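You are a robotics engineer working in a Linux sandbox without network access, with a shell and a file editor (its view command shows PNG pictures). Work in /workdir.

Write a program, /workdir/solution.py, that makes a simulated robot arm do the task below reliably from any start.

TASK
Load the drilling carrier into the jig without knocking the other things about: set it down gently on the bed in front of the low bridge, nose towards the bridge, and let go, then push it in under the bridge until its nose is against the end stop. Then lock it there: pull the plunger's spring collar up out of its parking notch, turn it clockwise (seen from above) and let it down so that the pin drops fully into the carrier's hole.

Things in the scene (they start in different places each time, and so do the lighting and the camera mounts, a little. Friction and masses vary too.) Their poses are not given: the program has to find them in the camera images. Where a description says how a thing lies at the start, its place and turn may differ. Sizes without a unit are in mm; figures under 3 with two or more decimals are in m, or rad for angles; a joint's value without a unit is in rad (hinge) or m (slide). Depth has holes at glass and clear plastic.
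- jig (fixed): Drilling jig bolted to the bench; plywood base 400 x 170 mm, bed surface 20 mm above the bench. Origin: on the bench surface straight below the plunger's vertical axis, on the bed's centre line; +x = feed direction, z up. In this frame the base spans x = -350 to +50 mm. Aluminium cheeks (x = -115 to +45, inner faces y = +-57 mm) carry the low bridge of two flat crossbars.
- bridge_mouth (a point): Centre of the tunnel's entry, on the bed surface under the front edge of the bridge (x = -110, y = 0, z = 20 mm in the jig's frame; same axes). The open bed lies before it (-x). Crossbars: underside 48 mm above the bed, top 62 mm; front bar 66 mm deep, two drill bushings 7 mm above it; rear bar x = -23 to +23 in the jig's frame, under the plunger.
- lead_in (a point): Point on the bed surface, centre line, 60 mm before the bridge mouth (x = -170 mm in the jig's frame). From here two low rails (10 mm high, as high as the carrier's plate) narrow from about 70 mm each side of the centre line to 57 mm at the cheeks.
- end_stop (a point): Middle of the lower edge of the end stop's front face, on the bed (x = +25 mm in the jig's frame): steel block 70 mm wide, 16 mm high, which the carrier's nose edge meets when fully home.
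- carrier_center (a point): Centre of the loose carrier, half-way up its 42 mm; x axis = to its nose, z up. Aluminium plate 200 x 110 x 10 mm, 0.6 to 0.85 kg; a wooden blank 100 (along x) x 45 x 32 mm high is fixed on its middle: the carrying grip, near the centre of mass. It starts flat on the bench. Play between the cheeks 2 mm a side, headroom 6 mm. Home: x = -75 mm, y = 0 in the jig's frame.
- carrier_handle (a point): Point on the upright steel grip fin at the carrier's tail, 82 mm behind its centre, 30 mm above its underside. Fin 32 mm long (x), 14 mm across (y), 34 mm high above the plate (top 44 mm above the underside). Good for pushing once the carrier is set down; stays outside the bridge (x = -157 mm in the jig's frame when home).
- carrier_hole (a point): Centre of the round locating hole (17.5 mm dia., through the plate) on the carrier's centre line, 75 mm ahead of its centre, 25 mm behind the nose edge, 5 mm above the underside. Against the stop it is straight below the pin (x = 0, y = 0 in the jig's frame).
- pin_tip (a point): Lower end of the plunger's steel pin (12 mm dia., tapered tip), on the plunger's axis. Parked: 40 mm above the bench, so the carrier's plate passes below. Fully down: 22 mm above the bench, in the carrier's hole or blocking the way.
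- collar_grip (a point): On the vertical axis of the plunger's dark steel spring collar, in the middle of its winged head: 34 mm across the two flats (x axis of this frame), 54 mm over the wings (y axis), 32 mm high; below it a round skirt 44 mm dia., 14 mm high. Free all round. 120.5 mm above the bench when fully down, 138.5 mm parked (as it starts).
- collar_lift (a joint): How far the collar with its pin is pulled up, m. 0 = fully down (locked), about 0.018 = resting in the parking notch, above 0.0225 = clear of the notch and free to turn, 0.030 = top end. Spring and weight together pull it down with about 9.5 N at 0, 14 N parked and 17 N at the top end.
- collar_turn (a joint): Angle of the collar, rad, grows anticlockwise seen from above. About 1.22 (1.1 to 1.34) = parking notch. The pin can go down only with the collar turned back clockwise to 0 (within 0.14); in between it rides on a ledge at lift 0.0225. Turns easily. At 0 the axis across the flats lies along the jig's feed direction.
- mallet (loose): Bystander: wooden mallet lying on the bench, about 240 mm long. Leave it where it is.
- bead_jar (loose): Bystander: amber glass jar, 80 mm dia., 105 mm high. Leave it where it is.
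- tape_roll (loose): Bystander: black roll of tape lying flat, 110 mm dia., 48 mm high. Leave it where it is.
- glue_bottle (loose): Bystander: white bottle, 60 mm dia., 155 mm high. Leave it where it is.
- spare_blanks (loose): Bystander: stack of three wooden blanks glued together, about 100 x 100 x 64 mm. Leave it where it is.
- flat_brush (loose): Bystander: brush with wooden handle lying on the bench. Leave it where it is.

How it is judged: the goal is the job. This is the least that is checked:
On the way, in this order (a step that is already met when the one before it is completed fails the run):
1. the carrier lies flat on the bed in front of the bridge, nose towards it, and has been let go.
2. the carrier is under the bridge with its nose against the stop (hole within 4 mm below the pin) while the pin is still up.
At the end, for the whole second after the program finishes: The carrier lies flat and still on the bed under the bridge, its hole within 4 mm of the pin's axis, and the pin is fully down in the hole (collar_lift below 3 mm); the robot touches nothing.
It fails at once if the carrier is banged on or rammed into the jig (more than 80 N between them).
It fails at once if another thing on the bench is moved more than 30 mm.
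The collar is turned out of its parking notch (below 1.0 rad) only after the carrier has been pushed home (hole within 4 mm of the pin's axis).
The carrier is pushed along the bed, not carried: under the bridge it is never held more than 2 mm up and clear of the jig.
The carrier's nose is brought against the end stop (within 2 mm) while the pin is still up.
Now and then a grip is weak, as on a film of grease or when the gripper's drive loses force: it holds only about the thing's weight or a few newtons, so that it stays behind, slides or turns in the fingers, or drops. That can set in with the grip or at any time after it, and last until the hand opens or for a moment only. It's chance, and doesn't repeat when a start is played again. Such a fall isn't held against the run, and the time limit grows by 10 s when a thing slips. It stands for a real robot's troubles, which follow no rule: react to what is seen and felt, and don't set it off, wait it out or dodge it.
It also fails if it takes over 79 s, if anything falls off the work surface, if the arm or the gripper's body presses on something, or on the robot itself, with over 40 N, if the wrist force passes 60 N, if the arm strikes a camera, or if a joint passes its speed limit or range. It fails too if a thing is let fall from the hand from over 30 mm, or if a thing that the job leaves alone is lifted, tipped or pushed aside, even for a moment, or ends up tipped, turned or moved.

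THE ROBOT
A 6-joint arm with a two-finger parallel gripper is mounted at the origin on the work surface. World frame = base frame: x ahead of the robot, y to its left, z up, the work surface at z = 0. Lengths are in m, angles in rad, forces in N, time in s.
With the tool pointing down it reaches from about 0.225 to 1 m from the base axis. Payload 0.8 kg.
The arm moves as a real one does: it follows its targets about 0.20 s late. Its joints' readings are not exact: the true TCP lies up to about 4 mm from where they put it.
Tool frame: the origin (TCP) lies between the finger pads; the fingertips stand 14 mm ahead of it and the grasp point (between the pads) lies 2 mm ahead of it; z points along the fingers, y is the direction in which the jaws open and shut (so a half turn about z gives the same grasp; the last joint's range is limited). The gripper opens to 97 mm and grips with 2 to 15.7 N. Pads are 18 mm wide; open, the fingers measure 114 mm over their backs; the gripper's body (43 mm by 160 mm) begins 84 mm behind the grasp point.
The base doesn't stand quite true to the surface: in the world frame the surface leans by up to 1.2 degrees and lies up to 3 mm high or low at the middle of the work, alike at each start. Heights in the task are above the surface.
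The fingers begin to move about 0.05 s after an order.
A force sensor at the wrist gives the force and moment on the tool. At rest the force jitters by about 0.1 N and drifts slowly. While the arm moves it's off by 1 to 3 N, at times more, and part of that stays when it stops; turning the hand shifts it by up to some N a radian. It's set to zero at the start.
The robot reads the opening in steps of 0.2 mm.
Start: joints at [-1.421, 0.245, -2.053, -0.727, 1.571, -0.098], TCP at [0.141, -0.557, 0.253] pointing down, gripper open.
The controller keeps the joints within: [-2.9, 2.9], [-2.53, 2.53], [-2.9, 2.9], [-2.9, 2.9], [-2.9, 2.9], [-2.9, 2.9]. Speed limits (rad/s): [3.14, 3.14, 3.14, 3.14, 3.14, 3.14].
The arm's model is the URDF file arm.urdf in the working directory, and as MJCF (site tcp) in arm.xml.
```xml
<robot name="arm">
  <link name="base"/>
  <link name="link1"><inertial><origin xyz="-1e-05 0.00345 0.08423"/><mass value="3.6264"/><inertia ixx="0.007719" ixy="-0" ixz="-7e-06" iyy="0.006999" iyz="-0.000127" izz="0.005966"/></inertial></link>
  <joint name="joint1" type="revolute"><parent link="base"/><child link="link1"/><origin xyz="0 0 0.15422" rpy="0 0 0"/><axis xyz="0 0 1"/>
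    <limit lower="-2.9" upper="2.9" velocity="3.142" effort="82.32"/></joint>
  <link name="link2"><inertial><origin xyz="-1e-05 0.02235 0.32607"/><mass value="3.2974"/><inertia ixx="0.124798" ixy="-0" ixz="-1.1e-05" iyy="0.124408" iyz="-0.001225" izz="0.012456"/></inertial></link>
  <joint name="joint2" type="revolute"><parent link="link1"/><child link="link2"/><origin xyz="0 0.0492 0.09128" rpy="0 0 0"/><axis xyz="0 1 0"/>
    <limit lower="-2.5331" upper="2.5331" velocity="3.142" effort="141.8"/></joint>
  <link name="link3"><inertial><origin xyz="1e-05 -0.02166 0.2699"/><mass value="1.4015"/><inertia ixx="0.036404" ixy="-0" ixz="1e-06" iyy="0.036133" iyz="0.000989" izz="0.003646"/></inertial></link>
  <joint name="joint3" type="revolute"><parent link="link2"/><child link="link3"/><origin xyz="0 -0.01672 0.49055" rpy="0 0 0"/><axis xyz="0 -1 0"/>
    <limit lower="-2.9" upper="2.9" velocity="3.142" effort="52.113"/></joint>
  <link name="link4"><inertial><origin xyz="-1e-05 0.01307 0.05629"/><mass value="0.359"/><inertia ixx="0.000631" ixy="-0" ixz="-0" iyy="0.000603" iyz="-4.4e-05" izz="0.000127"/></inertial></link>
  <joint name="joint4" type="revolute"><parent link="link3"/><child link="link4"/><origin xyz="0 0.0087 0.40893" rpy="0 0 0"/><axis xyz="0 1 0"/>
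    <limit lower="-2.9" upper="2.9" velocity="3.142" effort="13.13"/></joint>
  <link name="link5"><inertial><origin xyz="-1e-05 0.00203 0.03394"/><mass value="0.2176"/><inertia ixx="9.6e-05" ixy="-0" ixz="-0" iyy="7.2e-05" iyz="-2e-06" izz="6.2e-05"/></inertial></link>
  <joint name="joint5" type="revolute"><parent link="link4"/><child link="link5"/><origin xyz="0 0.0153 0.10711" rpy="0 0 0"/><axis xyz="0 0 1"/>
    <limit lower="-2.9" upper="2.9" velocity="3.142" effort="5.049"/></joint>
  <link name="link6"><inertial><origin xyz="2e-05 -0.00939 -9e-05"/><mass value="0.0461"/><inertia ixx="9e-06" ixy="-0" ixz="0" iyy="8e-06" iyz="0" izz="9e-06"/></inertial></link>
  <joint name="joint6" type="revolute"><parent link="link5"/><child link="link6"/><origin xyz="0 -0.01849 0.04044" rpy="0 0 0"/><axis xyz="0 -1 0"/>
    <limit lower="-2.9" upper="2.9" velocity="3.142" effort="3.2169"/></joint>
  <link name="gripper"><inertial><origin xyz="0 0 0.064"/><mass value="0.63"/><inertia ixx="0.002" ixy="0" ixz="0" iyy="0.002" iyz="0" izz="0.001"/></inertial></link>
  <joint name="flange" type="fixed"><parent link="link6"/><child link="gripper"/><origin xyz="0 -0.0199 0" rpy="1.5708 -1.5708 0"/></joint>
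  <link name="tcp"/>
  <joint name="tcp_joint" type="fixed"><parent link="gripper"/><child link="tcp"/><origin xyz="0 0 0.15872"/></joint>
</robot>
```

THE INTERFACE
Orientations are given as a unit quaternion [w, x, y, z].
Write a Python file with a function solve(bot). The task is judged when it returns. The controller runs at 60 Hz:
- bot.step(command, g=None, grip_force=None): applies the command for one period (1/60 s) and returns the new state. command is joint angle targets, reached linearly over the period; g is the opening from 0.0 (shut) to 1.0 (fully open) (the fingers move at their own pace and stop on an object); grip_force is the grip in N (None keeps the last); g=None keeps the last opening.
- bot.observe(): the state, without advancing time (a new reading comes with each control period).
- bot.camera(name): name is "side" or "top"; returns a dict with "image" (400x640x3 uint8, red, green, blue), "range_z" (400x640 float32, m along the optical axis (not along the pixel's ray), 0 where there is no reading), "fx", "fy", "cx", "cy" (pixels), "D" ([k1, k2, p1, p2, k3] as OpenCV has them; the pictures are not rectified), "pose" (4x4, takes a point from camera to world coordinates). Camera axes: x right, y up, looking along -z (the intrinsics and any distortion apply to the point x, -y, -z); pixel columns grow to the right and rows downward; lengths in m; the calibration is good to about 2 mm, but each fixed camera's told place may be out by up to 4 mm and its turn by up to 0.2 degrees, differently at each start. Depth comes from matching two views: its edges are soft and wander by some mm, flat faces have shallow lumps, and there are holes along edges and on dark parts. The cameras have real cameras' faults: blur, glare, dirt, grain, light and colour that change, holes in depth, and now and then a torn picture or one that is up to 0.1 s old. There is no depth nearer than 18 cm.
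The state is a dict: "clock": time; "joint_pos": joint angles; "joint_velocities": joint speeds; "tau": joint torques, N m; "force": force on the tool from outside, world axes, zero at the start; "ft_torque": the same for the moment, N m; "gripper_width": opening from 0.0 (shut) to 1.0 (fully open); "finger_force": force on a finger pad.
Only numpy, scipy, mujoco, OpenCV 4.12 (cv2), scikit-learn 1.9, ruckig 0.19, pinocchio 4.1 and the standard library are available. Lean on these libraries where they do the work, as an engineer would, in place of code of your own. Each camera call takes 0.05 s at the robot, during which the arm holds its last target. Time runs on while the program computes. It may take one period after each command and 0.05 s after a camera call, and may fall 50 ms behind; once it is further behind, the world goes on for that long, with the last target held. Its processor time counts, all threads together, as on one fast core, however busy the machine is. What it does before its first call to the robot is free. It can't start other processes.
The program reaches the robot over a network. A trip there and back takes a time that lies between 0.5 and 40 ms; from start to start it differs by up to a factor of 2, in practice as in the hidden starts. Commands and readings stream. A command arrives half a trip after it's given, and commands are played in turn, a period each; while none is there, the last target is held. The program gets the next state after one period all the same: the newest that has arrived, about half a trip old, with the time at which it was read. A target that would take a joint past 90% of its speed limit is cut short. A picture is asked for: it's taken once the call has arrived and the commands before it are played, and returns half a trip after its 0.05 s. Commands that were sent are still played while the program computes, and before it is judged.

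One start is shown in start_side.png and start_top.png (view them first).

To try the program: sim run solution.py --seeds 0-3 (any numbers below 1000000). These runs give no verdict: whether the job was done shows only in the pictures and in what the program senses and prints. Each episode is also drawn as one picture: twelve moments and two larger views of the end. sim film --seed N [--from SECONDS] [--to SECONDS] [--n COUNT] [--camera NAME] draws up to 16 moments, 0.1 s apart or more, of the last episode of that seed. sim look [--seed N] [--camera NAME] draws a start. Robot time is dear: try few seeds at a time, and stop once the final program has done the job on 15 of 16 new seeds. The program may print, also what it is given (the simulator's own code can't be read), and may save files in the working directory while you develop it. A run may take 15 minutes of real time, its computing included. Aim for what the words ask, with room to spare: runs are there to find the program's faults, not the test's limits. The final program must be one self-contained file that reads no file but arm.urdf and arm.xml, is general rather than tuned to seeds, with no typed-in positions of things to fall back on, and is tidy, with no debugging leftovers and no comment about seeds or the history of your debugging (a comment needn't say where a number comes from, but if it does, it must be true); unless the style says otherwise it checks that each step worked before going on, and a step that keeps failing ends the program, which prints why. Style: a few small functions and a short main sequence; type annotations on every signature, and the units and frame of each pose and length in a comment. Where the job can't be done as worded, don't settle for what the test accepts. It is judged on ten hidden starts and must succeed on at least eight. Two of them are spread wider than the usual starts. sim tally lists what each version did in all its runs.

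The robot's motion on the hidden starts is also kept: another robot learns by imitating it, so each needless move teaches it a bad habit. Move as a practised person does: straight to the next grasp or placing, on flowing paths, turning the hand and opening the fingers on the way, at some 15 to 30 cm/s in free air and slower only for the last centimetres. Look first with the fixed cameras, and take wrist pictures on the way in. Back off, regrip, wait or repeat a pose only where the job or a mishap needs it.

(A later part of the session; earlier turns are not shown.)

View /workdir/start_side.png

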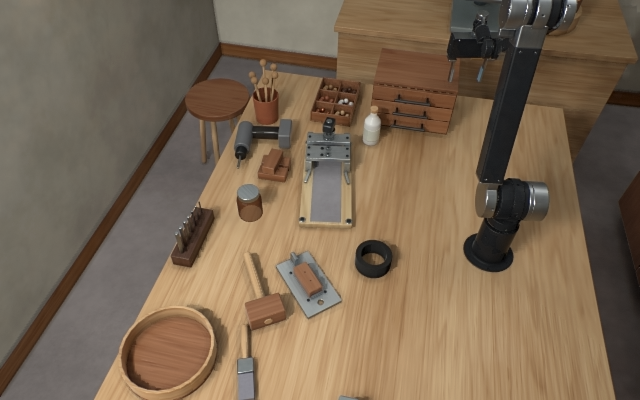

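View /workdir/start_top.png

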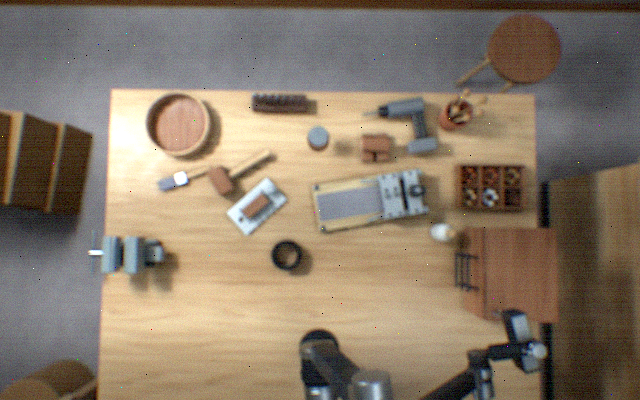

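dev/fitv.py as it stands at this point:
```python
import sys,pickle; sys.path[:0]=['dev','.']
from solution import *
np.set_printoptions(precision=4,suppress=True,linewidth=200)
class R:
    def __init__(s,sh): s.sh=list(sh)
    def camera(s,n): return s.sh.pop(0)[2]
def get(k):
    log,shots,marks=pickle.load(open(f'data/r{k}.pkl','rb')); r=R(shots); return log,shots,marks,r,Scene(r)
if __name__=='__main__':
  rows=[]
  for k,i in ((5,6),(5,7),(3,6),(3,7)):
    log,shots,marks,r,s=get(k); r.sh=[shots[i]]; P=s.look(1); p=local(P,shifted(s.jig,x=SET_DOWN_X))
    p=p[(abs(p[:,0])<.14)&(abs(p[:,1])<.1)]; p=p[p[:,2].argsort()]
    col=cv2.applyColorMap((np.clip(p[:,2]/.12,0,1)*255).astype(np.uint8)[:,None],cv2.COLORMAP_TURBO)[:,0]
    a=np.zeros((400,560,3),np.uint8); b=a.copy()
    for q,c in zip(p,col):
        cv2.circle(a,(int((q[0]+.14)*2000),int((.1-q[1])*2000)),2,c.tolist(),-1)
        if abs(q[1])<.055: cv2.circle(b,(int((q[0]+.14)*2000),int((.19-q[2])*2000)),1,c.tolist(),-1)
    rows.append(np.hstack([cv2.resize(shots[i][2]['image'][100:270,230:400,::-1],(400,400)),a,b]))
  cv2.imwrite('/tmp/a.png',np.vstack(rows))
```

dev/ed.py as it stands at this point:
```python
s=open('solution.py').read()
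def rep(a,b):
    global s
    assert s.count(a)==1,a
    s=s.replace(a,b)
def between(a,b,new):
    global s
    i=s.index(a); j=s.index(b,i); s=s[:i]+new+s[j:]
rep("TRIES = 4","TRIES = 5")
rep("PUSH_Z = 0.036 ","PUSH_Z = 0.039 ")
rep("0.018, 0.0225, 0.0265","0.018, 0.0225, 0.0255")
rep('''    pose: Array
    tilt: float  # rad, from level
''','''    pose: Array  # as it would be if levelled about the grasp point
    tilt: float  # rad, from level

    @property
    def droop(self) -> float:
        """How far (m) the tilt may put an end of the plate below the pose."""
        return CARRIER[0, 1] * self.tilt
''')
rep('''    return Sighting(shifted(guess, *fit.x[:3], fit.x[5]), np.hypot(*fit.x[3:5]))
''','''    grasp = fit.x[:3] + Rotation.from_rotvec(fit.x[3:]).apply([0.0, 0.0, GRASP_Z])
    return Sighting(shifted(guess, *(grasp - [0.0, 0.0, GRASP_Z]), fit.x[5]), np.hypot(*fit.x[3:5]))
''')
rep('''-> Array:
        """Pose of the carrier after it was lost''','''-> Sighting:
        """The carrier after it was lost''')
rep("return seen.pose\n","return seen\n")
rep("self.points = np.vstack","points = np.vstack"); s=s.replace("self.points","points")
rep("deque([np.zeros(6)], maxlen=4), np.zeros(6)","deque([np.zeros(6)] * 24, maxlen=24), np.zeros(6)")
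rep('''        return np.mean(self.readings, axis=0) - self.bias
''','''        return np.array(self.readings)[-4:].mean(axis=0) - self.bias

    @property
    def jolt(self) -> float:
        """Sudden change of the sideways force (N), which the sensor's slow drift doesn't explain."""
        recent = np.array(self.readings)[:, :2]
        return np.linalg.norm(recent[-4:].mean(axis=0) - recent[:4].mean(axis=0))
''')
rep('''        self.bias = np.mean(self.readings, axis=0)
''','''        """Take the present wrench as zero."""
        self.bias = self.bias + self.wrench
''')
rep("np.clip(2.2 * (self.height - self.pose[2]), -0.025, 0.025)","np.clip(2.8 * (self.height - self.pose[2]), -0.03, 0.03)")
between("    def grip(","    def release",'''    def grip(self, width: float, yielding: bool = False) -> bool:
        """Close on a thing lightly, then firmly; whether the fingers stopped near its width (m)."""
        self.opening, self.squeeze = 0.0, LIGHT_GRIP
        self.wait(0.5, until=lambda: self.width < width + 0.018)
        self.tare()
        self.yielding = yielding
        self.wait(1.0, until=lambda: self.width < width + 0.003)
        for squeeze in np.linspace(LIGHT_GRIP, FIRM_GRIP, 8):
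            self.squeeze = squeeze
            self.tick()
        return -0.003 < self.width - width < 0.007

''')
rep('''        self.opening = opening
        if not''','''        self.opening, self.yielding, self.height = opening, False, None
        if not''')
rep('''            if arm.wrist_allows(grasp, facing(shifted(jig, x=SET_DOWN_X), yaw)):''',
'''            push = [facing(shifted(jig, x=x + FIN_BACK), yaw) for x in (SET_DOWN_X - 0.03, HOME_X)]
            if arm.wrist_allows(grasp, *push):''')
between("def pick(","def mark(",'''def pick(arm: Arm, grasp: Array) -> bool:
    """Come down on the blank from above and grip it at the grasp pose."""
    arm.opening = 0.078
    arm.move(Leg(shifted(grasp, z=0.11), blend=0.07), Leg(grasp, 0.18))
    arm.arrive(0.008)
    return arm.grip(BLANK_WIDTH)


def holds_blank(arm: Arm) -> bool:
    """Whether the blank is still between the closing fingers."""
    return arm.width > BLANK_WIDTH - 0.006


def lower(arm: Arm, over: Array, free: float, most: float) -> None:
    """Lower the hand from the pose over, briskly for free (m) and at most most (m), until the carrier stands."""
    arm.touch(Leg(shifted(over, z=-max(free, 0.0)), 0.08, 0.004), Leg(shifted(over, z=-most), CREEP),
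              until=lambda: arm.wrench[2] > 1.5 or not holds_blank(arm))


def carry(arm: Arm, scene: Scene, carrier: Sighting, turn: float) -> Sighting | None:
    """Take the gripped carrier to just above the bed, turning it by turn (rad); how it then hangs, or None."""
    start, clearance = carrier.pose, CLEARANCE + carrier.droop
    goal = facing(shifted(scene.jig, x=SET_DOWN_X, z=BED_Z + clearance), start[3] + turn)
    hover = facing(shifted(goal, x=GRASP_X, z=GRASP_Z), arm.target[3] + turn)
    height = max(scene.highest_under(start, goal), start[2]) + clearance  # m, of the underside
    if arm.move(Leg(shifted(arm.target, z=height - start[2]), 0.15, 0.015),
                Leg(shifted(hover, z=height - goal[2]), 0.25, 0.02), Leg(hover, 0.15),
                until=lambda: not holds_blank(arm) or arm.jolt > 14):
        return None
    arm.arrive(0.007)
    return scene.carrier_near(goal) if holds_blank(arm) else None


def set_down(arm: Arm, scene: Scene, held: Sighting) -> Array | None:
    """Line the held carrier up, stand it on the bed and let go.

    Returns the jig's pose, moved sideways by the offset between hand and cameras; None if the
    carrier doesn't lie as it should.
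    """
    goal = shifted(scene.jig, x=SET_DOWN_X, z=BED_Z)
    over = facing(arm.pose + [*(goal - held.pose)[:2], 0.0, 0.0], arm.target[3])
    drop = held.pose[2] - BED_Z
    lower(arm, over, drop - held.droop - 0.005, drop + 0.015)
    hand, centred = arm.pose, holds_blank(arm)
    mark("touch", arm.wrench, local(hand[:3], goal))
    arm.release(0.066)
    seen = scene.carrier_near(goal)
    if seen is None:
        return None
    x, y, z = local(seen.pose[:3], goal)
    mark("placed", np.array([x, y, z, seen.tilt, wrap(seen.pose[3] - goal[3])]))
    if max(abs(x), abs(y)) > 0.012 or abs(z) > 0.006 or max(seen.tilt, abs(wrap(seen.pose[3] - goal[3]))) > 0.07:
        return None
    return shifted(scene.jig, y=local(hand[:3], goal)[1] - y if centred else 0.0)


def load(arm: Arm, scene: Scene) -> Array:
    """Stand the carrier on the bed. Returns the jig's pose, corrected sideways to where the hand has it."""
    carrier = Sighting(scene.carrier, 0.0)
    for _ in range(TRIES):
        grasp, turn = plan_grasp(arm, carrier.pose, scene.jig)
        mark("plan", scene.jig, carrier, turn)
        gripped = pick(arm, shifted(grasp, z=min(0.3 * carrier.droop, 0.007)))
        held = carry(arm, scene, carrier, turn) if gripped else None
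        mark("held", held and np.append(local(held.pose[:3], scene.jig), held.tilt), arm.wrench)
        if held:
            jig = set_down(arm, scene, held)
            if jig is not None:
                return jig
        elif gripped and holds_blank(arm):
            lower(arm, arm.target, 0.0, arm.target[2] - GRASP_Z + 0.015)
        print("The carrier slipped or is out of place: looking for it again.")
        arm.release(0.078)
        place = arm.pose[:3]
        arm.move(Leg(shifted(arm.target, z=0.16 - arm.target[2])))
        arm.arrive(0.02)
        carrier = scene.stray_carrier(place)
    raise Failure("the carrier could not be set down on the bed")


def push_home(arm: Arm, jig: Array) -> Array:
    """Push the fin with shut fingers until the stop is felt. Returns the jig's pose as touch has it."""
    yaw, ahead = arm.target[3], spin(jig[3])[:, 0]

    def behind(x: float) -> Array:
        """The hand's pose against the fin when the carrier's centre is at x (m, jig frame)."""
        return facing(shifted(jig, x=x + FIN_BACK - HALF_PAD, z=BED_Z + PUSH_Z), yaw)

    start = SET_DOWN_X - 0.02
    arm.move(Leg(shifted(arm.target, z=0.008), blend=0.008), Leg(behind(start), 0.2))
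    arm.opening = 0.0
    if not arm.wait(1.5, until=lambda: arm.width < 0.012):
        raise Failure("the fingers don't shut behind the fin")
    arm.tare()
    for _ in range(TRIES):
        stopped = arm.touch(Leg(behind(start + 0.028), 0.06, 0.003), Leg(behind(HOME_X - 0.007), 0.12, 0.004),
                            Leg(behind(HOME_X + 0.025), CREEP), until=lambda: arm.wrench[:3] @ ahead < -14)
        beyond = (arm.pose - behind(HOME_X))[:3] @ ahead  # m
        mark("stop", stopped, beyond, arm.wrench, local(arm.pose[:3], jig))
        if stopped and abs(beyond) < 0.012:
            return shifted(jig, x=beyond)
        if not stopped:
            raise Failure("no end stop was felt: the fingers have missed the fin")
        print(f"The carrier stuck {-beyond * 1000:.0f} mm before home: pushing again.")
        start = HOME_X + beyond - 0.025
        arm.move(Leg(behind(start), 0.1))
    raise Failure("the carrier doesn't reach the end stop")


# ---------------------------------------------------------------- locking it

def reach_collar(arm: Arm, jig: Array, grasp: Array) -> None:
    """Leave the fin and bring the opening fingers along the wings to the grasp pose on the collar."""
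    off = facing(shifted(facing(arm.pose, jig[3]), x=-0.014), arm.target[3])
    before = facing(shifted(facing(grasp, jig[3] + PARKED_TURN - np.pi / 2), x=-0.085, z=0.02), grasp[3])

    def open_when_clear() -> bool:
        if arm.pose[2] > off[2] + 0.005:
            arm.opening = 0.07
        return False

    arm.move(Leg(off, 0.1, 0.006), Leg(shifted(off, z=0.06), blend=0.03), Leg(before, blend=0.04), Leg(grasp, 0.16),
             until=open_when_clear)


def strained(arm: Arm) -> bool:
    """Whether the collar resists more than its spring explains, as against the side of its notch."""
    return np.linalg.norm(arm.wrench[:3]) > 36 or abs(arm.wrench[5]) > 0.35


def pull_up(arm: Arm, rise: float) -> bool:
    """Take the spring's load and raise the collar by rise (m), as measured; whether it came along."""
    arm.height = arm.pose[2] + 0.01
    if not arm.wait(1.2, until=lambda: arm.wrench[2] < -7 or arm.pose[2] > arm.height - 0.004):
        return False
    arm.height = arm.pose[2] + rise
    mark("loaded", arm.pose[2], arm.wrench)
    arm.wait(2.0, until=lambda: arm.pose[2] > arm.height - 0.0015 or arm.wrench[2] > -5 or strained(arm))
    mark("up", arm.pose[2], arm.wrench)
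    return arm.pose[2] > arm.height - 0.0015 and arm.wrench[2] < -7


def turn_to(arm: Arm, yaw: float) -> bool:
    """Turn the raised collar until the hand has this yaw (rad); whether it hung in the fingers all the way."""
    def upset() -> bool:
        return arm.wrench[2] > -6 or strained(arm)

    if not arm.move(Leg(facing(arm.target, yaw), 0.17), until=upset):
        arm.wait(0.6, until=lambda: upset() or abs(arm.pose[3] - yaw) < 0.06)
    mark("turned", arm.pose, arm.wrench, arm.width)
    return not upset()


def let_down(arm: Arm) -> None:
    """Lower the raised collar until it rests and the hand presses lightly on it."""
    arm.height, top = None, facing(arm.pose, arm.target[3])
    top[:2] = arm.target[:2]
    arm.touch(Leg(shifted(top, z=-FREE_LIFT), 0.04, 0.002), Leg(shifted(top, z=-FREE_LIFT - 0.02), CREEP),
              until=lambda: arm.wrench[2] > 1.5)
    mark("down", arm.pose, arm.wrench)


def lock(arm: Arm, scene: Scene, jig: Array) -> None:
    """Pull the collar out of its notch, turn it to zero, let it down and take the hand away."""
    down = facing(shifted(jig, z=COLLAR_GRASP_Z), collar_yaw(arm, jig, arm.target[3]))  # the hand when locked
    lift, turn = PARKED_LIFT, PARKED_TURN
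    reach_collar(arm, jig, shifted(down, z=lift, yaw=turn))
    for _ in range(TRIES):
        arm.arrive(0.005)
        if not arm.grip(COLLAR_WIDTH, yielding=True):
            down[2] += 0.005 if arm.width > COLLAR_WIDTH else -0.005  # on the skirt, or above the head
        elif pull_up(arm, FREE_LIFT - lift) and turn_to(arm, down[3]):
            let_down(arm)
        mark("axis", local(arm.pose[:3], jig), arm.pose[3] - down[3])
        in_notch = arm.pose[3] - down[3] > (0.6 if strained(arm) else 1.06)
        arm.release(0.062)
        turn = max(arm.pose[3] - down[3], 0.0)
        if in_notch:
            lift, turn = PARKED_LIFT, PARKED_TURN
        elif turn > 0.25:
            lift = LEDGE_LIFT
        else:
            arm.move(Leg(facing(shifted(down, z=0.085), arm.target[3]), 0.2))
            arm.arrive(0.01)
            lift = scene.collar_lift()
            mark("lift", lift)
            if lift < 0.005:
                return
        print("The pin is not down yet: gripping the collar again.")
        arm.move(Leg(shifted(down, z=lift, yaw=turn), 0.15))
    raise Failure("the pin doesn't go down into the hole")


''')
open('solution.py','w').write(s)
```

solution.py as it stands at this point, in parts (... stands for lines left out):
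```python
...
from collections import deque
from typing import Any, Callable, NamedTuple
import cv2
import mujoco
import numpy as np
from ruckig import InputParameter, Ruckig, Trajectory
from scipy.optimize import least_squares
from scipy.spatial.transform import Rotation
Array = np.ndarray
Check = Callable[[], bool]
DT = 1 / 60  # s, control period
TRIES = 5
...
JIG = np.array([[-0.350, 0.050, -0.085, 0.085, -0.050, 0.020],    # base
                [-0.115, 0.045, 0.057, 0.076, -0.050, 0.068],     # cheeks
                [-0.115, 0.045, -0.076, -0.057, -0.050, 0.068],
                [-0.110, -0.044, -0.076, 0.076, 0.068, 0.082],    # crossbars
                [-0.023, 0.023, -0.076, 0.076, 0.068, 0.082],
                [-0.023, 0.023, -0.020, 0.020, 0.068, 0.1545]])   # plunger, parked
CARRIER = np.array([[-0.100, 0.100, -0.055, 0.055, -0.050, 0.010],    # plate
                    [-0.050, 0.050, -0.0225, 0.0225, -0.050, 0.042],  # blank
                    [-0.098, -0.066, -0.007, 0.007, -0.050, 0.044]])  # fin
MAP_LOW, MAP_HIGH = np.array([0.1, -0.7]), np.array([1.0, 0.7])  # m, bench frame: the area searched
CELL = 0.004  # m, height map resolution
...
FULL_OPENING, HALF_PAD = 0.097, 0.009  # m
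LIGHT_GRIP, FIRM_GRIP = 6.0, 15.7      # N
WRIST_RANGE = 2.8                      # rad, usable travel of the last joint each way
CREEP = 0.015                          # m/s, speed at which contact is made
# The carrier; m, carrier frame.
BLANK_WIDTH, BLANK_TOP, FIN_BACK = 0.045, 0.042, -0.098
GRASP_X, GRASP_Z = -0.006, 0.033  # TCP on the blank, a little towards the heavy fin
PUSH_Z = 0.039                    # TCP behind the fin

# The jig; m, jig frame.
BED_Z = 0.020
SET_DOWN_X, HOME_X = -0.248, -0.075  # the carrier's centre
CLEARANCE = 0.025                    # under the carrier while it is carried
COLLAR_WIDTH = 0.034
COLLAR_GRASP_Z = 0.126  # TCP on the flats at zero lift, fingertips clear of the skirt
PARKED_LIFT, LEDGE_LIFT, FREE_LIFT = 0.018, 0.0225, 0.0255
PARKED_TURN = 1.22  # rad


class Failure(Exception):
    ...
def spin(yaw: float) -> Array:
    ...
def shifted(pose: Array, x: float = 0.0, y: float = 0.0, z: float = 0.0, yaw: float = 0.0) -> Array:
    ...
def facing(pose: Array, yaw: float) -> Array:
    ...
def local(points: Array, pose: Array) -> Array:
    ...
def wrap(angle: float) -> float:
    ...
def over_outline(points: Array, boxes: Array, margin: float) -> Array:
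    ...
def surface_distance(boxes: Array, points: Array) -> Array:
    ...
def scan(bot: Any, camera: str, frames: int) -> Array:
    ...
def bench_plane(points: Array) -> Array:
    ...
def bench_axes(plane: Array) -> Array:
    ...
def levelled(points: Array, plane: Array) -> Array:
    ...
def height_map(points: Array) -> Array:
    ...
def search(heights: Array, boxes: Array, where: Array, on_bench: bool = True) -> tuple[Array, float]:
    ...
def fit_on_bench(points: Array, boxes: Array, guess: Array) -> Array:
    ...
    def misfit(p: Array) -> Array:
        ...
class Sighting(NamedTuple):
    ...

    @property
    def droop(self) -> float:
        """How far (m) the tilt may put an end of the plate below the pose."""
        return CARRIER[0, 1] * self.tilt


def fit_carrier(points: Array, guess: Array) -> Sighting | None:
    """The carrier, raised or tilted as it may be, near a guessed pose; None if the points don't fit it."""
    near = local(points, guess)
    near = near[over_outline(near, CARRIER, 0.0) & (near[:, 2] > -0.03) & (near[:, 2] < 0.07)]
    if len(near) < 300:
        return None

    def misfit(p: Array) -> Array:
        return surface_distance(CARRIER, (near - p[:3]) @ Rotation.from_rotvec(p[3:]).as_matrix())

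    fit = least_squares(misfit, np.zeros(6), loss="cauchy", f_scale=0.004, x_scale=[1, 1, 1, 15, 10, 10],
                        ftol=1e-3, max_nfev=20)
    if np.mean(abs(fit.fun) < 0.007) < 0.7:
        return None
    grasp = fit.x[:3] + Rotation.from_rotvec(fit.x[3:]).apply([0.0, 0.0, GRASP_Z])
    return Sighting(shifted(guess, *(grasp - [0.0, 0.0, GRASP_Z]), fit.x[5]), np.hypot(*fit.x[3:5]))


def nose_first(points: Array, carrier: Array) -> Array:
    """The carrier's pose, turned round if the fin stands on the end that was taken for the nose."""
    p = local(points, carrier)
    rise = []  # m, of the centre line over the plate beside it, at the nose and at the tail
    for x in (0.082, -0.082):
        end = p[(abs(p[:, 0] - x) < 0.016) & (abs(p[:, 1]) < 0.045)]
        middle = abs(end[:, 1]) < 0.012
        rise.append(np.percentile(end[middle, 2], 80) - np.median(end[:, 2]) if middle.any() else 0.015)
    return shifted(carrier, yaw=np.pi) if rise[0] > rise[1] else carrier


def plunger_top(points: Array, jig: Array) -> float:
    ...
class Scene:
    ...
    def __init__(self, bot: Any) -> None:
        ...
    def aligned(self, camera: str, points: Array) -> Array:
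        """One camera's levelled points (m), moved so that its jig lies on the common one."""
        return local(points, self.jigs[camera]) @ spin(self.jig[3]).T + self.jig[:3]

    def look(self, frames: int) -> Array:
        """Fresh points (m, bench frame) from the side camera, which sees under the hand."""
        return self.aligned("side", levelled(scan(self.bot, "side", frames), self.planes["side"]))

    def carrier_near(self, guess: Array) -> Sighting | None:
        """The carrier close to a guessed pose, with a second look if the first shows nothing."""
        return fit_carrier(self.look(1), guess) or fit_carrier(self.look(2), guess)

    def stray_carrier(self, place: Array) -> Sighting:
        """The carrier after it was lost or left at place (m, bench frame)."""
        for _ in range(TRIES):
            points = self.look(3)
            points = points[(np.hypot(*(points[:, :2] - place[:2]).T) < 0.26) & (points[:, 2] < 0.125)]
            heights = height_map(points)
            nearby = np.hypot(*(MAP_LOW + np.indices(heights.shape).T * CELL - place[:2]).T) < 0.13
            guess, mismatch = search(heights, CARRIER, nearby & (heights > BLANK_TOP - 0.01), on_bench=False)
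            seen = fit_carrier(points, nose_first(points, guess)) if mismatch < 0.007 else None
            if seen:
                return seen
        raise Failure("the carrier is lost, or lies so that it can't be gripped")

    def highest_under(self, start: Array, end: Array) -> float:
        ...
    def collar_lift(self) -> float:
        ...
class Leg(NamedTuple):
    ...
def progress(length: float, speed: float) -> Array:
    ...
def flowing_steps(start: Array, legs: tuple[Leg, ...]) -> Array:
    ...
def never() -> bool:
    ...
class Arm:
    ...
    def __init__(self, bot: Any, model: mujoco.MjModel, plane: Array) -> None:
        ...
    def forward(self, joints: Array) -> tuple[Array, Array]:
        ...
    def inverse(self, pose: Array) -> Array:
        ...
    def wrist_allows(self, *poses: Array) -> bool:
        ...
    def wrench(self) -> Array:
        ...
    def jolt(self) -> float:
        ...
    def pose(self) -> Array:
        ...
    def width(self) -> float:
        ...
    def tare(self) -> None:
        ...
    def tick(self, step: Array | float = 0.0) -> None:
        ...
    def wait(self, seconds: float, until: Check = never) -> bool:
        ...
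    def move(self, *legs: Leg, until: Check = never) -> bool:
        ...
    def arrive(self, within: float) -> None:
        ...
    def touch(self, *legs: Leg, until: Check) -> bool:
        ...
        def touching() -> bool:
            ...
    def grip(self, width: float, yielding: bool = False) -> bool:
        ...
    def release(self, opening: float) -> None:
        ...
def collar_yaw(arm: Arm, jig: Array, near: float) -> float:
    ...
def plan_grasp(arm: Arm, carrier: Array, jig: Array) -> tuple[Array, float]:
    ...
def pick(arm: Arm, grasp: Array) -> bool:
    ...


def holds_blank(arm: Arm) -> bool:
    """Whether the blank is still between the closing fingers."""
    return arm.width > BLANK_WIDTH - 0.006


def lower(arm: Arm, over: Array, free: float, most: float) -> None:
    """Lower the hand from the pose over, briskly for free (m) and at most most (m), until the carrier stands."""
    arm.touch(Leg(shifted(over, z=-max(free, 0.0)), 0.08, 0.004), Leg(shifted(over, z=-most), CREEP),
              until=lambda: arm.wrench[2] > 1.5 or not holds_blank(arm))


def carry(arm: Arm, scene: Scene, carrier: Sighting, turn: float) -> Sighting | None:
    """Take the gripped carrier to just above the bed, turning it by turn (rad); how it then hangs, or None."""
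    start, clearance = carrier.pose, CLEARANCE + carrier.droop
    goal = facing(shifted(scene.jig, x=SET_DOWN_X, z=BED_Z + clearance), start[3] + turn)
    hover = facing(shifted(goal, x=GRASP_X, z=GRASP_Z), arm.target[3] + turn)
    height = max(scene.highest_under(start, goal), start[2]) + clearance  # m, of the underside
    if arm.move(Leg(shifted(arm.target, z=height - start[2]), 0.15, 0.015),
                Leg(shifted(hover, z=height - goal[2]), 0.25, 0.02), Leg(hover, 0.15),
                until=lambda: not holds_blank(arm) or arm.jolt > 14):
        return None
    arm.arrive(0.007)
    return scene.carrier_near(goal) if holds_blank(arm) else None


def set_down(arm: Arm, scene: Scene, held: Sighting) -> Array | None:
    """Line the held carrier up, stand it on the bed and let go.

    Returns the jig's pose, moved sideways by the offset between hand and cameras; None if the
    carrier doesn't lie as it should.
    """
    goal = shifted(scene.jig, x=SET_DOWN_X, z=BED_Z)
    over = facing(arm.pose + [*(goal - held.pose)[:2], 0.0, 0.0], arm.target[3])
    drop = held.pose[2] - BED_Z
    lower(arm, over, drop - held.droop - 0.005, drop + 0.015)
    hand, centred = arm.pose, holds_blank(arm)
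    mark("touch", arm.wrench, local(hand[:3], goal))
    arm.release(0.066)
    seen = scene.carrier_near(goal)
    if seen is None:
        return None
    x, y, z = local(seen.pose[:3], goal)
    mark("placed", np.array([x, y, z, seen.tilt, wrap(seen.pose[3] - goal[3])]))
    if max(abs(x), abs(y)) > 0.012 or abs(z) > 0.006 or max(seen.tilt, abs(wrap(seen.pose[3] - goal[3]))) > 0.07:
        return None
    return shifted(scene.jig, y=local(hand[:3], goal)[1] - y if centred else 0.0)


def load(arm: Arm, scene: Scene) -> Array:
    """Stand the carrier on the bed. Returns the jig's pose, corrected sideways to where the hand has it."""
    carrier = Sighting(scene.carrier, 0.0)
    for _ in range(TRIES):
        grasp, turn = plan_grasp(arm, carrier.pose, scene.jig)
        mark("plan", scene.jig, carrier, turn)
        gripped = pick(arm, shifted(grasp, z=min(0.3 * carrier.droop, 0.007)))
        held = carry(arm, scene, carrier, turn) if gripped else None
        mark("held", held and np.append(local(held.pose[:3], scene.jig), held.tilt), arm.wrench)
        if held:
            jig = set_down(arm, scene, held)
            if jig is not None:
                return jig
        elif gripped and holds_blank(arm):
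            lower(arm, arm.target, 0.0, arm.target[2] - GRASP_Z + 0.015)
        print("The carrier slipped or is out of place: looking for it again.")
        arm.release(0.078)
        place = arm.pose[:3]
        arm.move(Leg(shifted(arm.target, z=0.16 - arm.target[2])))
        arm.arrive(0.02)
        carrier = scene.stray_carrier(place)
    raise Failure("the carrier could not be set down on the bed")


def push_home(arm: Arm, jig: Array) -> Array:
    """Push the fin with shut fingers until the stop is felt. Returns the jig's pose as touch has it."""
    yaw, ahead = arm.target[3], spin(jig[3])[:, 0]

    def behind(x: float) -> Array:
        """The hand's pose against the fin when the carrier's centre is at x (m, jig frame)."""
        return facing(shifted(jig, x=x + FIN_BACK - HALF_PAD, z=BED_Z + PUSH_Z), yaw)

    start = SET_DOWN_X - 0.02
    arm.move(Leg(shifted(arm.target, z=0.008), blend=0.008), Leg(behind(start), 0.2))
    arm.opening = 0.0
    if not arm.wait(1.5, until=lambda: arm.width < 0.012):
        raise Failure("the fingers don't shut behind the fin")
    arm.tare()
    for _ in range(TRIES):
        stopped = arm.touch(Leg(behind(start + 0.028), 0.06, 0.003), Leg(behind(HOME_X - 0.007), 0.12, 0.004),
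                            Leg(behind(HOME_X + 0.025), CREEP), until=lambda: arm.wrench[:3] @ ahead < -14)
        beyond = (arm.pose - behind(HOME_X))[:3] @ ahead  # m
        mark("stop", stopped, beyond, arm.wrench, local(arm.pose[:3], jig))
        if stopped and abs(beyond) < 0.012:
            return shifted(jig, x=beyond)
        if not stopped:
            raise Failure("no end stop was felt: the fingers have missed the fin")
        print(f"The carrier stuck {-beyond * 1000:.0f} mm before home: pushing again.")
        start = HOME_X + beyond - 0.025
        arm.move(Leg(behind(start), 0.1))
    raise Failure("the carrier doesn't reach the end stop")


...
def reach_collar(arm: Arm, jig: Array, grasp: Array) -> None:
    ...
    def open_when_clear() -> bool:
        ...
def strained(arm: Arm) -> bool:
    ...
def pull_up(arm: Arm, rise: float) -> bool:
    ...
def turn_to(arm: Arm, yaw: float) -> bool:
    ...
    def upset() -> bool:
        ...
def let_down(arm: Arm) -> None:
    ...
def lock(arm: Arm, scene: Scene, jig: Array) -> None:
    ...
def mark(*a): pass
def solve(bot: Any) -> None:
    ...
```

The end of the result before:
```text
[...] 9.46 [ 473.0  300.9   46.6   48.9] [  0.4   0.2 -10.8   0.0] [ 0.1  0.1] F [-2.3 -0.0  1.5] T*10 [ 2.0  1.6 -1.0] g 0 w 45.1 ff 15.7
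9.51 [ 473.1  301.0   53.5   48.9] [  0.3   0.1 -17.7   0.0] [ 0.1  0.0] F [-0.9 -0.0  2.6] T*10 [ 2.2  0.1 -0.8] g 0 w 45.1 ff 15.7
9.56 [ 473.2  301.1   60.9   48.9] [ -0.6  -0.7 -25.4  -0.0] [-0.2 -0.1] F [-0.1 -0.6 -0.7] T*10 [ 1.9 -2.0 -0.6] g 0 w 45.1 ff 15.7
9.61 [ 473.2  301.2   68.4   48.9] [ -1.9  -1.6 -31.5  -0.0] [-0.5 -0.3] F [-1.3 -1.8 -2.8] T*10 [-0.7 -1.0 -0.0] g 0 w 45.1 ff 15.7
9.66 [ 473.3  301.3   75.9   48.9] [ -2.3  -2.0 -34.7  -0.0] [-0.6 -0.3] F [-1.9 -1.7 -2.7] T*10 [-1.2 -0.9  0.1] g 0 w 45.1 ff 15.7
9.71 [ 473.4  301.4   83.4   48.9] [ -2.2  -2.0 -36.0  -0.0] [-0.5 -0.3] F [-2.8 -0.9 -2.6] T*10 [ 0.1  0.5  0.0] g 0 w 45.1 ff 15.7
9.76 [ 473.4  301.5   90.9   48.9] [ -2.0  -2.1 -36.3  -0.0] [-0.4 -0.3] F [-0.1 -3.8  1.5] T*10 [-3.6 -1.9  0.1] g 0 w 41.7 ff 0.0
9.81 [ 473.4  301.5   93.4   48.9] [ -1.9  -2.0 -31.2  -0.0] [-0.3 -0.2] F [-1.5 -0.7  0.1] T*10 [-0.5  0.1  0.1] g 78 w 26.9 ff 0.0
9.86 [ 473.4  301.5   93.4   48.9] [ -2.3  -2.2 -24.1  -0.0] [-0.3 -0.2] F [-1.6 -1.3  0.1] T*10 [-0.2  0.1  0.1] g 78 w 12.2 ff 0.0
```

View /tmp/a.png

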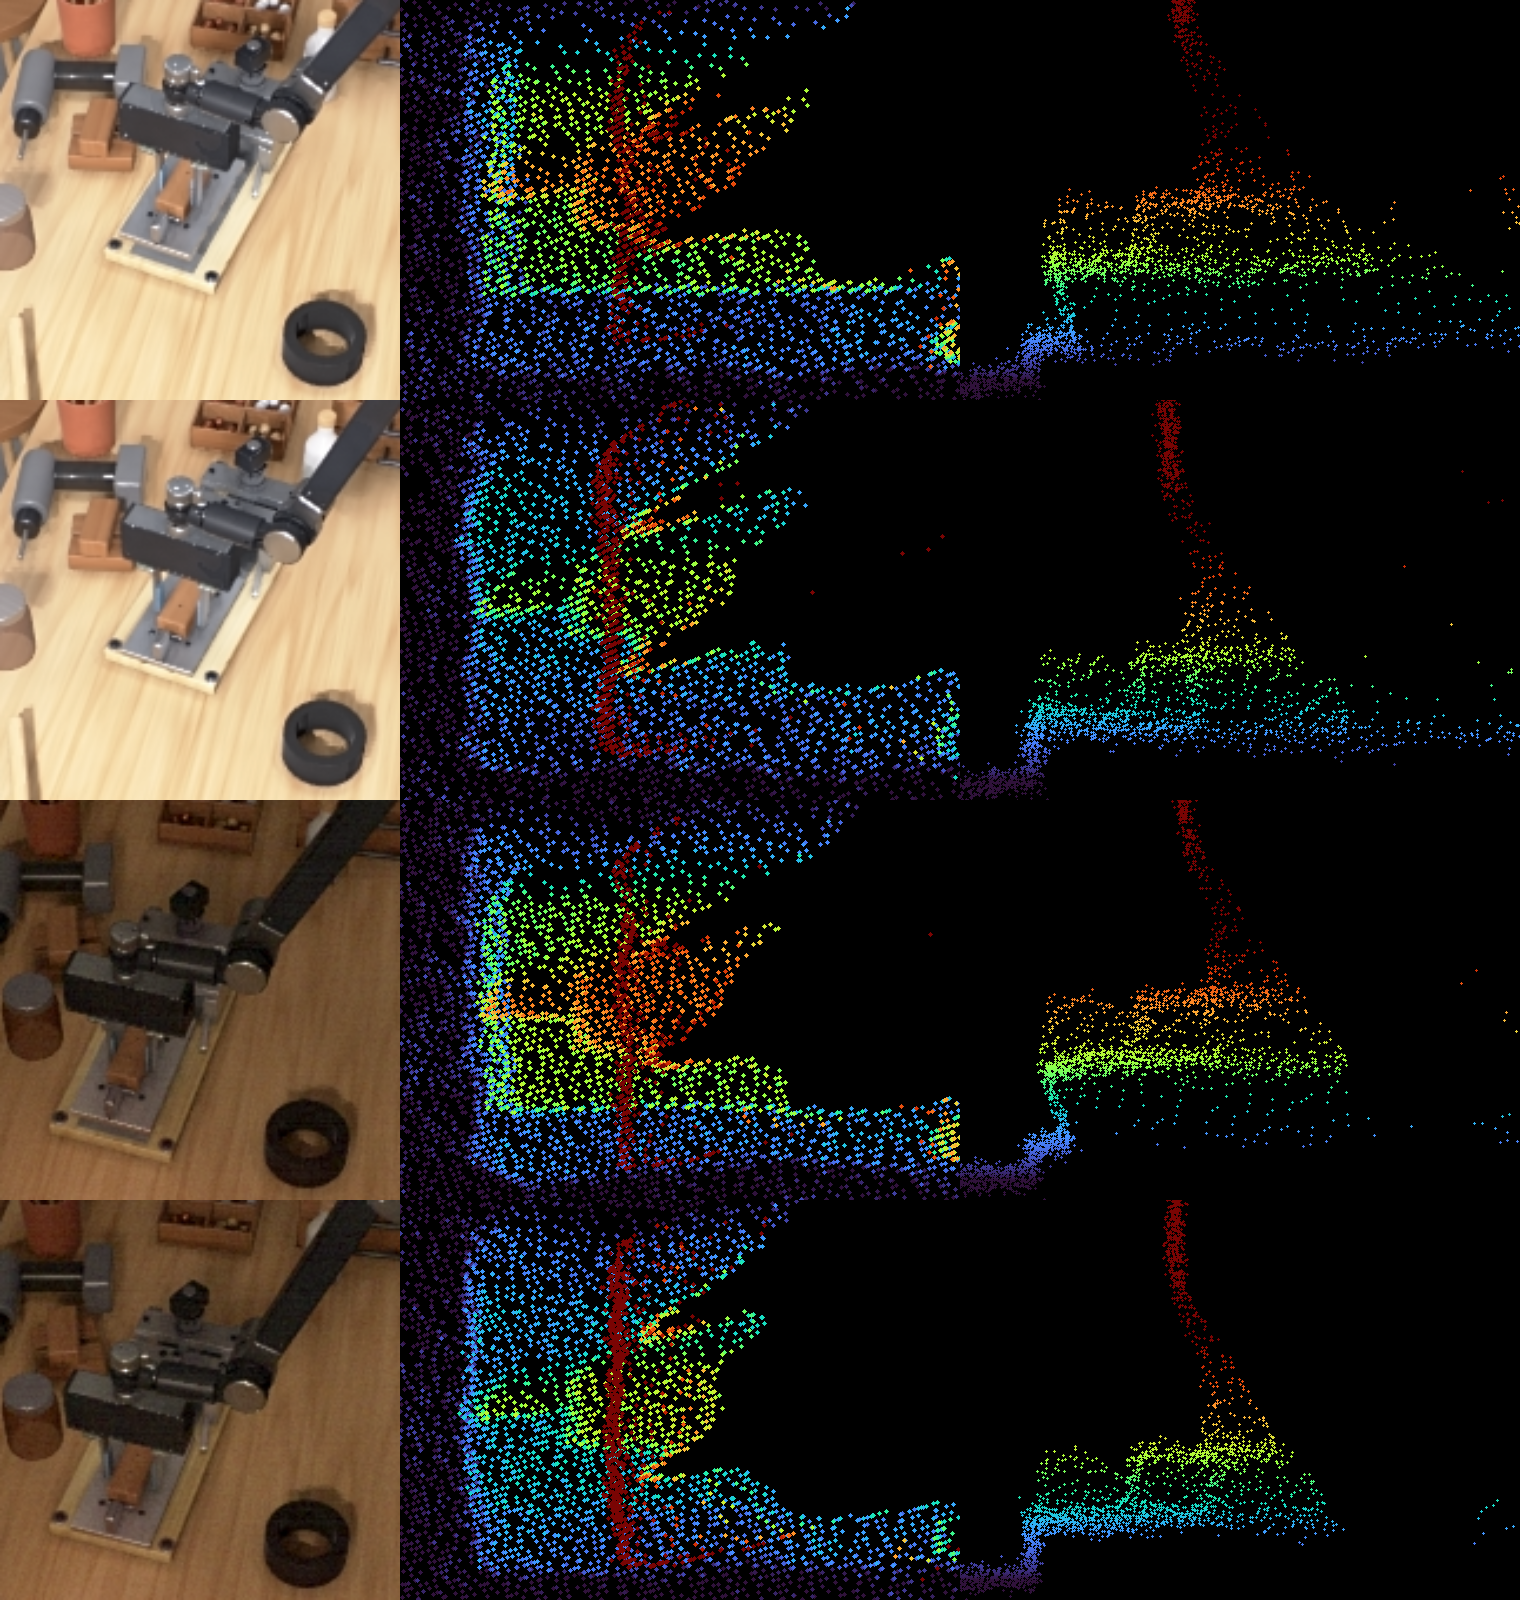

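```bash
cd /workdir; cat > dev/ed2.py <<'E'
exec(open('dev/ed.py').read().split('rep("TRIES')[0])
between("def fit_carrier(","def nose_first",'''def fit_carrier(points: Array, guess: Array, gripped: bool) -> Sighting | None:
    """The carrier, raised or tilted as it may be, near a guessed pose; None if the points don't fit it.

    Between the fingers it can neither roll nor yaw, and the points around the fingers are left out.
    """
    near = local(points, guess)
    near = near[over_outline(near, CARRIER, 0.0) & (near[:, 2] > -0.03) & (near[:, 2] < 0.07)]
    if gripped:
        near = near[(near[:, 0] < GRASP_X - 0.012) | (near[:, 2] < 0.02)]
    if len(near) < 300:
        return None
    free = np.eye(6)[[0, 1, 2, 4]] if gripped else np.eye(6)  # rows of [shift, rotation vector]

    def misfit(values: Array) -> Array:
        shift, turn = np.split(values @ free, 2)
        return surface_distance(CARRIER, (near - shift) @ Rotation.from_rotvec(turn).as_matrix())

    fit = least_squares(misfit, np.zeros(len(free)), loss="cauchy", f_scale=0.004,
                        x_scale=free @ [1, 1, 1, 15, 10, 10], ftol=1e-3, max_nfev=20)
    if np.mean(abs(fit.fun) < 0.007) < 0.7:
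        return None
    shift, turn = np.split(fit.x @ free, 2)
    grasp = np.array([0.0, 0.0, GRASP_Z])
    shift = shift + Rotation.from_rotvec(turn).apply(grasp) - grasp
    return Sighting(shifted(guess, *shift, turn[2]), np.hypot(*turn[:2]))


''')
between("    def carrier_near","    def stray_carrier",'''    def held_carrier(self, guess: Array) -> Sighting | None:
        """The carrier in the hand, close to a guessed pose; with a second look if the first shows nothing."""
        return fit_carrier(self.look(1), guess, True) or fit_carrier(self.look(2), guess, True)

''')
rep("nose_first(points, guess)) if mismatch","nose_first(points, guess), False) if mismatch")
rep("scene.carrier_near(goal) if","scene.held_carrier(goal) if")
between("def lower(","def carry",'''def lower(arm: Arm, over: Array, free: float, most: float) -> bool:
    """Lower the hand from the pose over, briskly for free (m), at most most (m); whether the carrier stands."""
    return arm.touch(Leg(shifted(over, z=-max(free, 0.0)), 0.08, 0.004), Leg(shifted(over, z=-most), CREEP),
                     until=lambda: arm.wrench[2] > 1.0 or not holds_blank(arm)) and holds_blank(arm)


''')
between("def set_down(","def load",'''def set_down(arm: Arm, jig: Array, held: Sighting) -> bool:
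    """Line the held carrier up and stand it on the bed; whether it went all the way down."""
    goal = shifted(jig, x=SET_DOWN_X, z=BED_Z)
    over = facing(arm.pose + [*(goal - held.pose)[:2], 0.0, 0.0], arm.target[3])
    drop = held.pose[2] - BED_Z
    stands = lower(arm, over, drop - held.droop - 0.004, drop + 0.018)
    mark("touch", stands, over[2] - arm.pose[2] - drop, arm.wrench, local(arm.pose[:3], goal))
    return stands and over[2] - arm.pose[2] > drop - 0.008


''')
between("        if held:\n","        print(\"The carrier slipped",'''        if held and set_down(arm, scene.jig, held):
            aside = local(arm.pose[:3], scene.jig)[1]
            arm.release(0.066)
            return shifted(scene.jig, y=aside)
        if gripped and not held and holds_blank(arm):
            lower(arm, arm.target, 0.0, arm.target[2] - GRASP_Z + 0.015)
''')
between("    start = SET_DOWN_X - 0.02\n","        mark(\"stop\"",'''    def beyond_home() -> float:
        return (arm.pose - behind(HOME_X))[:3] @ ahead  # m

    def blocked() -> bool:
        """Whether the push meets more than friction, allowing for a rub on the way in."""
        return -arm.wrench[:3] @ ahead > (14 if beyond_home() > -0.02 else 26)

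    arm.move(Leg(shifted(arm.target, z=0.008), blend=0.008), Leg(behind(SET_DOWN_X - 0.02), 0.2))
    arm.opening = 0.0
    if not arm.wait(1.5, until=lambda: arm.width < 0.012):
        raise Failure("the fingers don't shut behind the fin")
    arm.tare()
    entering = [Leg(behind(ENTERED_X), 0.065, 0.004)]
    for _ in range(TRIES):
        stopped = arm.touch(*entering, Leg(behind(HOME_X - 0.007), 0.13 if entering else 0.05, 0.004),
                            Leg(behind(HOME_X + 0.025), CREEP), until=blocked)
        beyond = beyond_home()
''')
rep("abs(beyond) < 0.012","beyond > -0.014")
rep('''        start = HOME_X + beyond - 0.025
        arm.move(Leg(behind(start), 0.1))
''','''        arm.move(Leg(behind(HOME_X + beyond - 0.015), 0.1))
        entering = []
''')
rep("SET_DOWN_X, HOME_X = -0.248, -0.075  # the carrier's centre\nCLEARANCE = 0.025                    #","SET_DOWN_X, ENTERED_X, HOME_X = -0.248, -0.2, -0.075  # the carrier's centre\nCLEARANCE = 0.025  #")
open('solution.py','w').write(s)
E
python dev/ed2.py; cat > dev/fit2.py <<'E'
from fitv import *
import time
for k in range(1,7):
    log,shots,marks,r,s=get(k)
    th=[t for t,n in marks if n=='touch']
    t=np.array([l[2]['clock'] for l in log]); d=np.diff(t); print(k,'start',t[0],[(round(t[i],2),round(d[i],2)) for i in np.nonzero(d>.04)[0]])
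    for T in th:
        sh=[x for x in shots if x[0]<T-.1][-1]; r.sh=[sh]; g=shifted(s.jig,x=SET_DOWN_X,z=.045)
        t0=time.process_time(); P=s.look(1); t1=time.process_time(); f=fit_carrier(P,g,True); t2=time.process_time(); f2=fit_carrier(P,g,False)
        print('   ',local(f.pose[:3],g),round(f.tilt,3),'free',local(f2.pose[:3],g),round(f2.tilt,3),round(t1-t0,3),round(t2-t1,3))
E
python dev/fit2.py; OPENBLAS_NUM_THREADS=1 python dev/fit2.py | sed -n 2p
```

```text
1 start 0.5917 [(np.float64(8.88), np.float64(0.1)), (np.float64(10.38), np.float64(0.1))]
    [0.0032 0.0015 0.0044] 0.001 free [0.003  0.0005 0.0048] 0.019 0.289 0.046
2 start 0.5833 [(np.float64(8.38), np.float64(0.1)), (np.float64(9.92), np.float64(0.1))]
    [0.0033 0.0003 0.0053] 0.009 free [ 0.0027 -0.0005  0.0059] 0.025 0.35 0.064
3 start 0.625 [(np.float64(8.84), np.float64(0.1)), (np.float64(10.29), np.float64(0.1))]
    [0.0043 0.0007 0.0055] 0.025 free [0.0037 0.0015 0.0064] 0.041 0.614 0.062
4 start 0.7167 [(np.float64(8.75), np.float64(0.43)), (np.float64(10.68), np.float64(0.1))]
    [0.0034 0.0028 0.0045] 0.037 free [0.0032 0.0024 0.0049] 0.044 0.224 0.032
5 start 0.6083 [(np.float64(9.04), np.float64(0.27)), (np.float64(11.01), np.float64(0.09)), (np.float64(12.1), np.float64(0.3)), (np.float64(14.67), np.float64(0.17)), (np.float64(16.41), np.float64(0.1))]
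    [0.0067 0.0094 0.0036] 0.016 free [0.0058 0.0059 0.0055] 0.083 0.256 0.062
    [0.005  0.0084 0.0056] 0.019 free [0.0044 0.0067 0.007 ] 0.053 0.317 0.05
6 start 0.7583 [(np.float64(7.31), np.float64(0.33)), (np.float64(10.89), np.float64(0.32)), (np.float64(15.73), np.float64(0.09)), (np.float64(17.29), np.float64(0.1))]
    [0.0087 0.0012 0.0033] 0.012 free [0.0087 0.0003 0.0038] 0.006 0.329 0.075
    [0.0032 0.0015 0.0044] 0.001 free [0.003  0.0005 0.0048] 0.019 0.083 0.013
```

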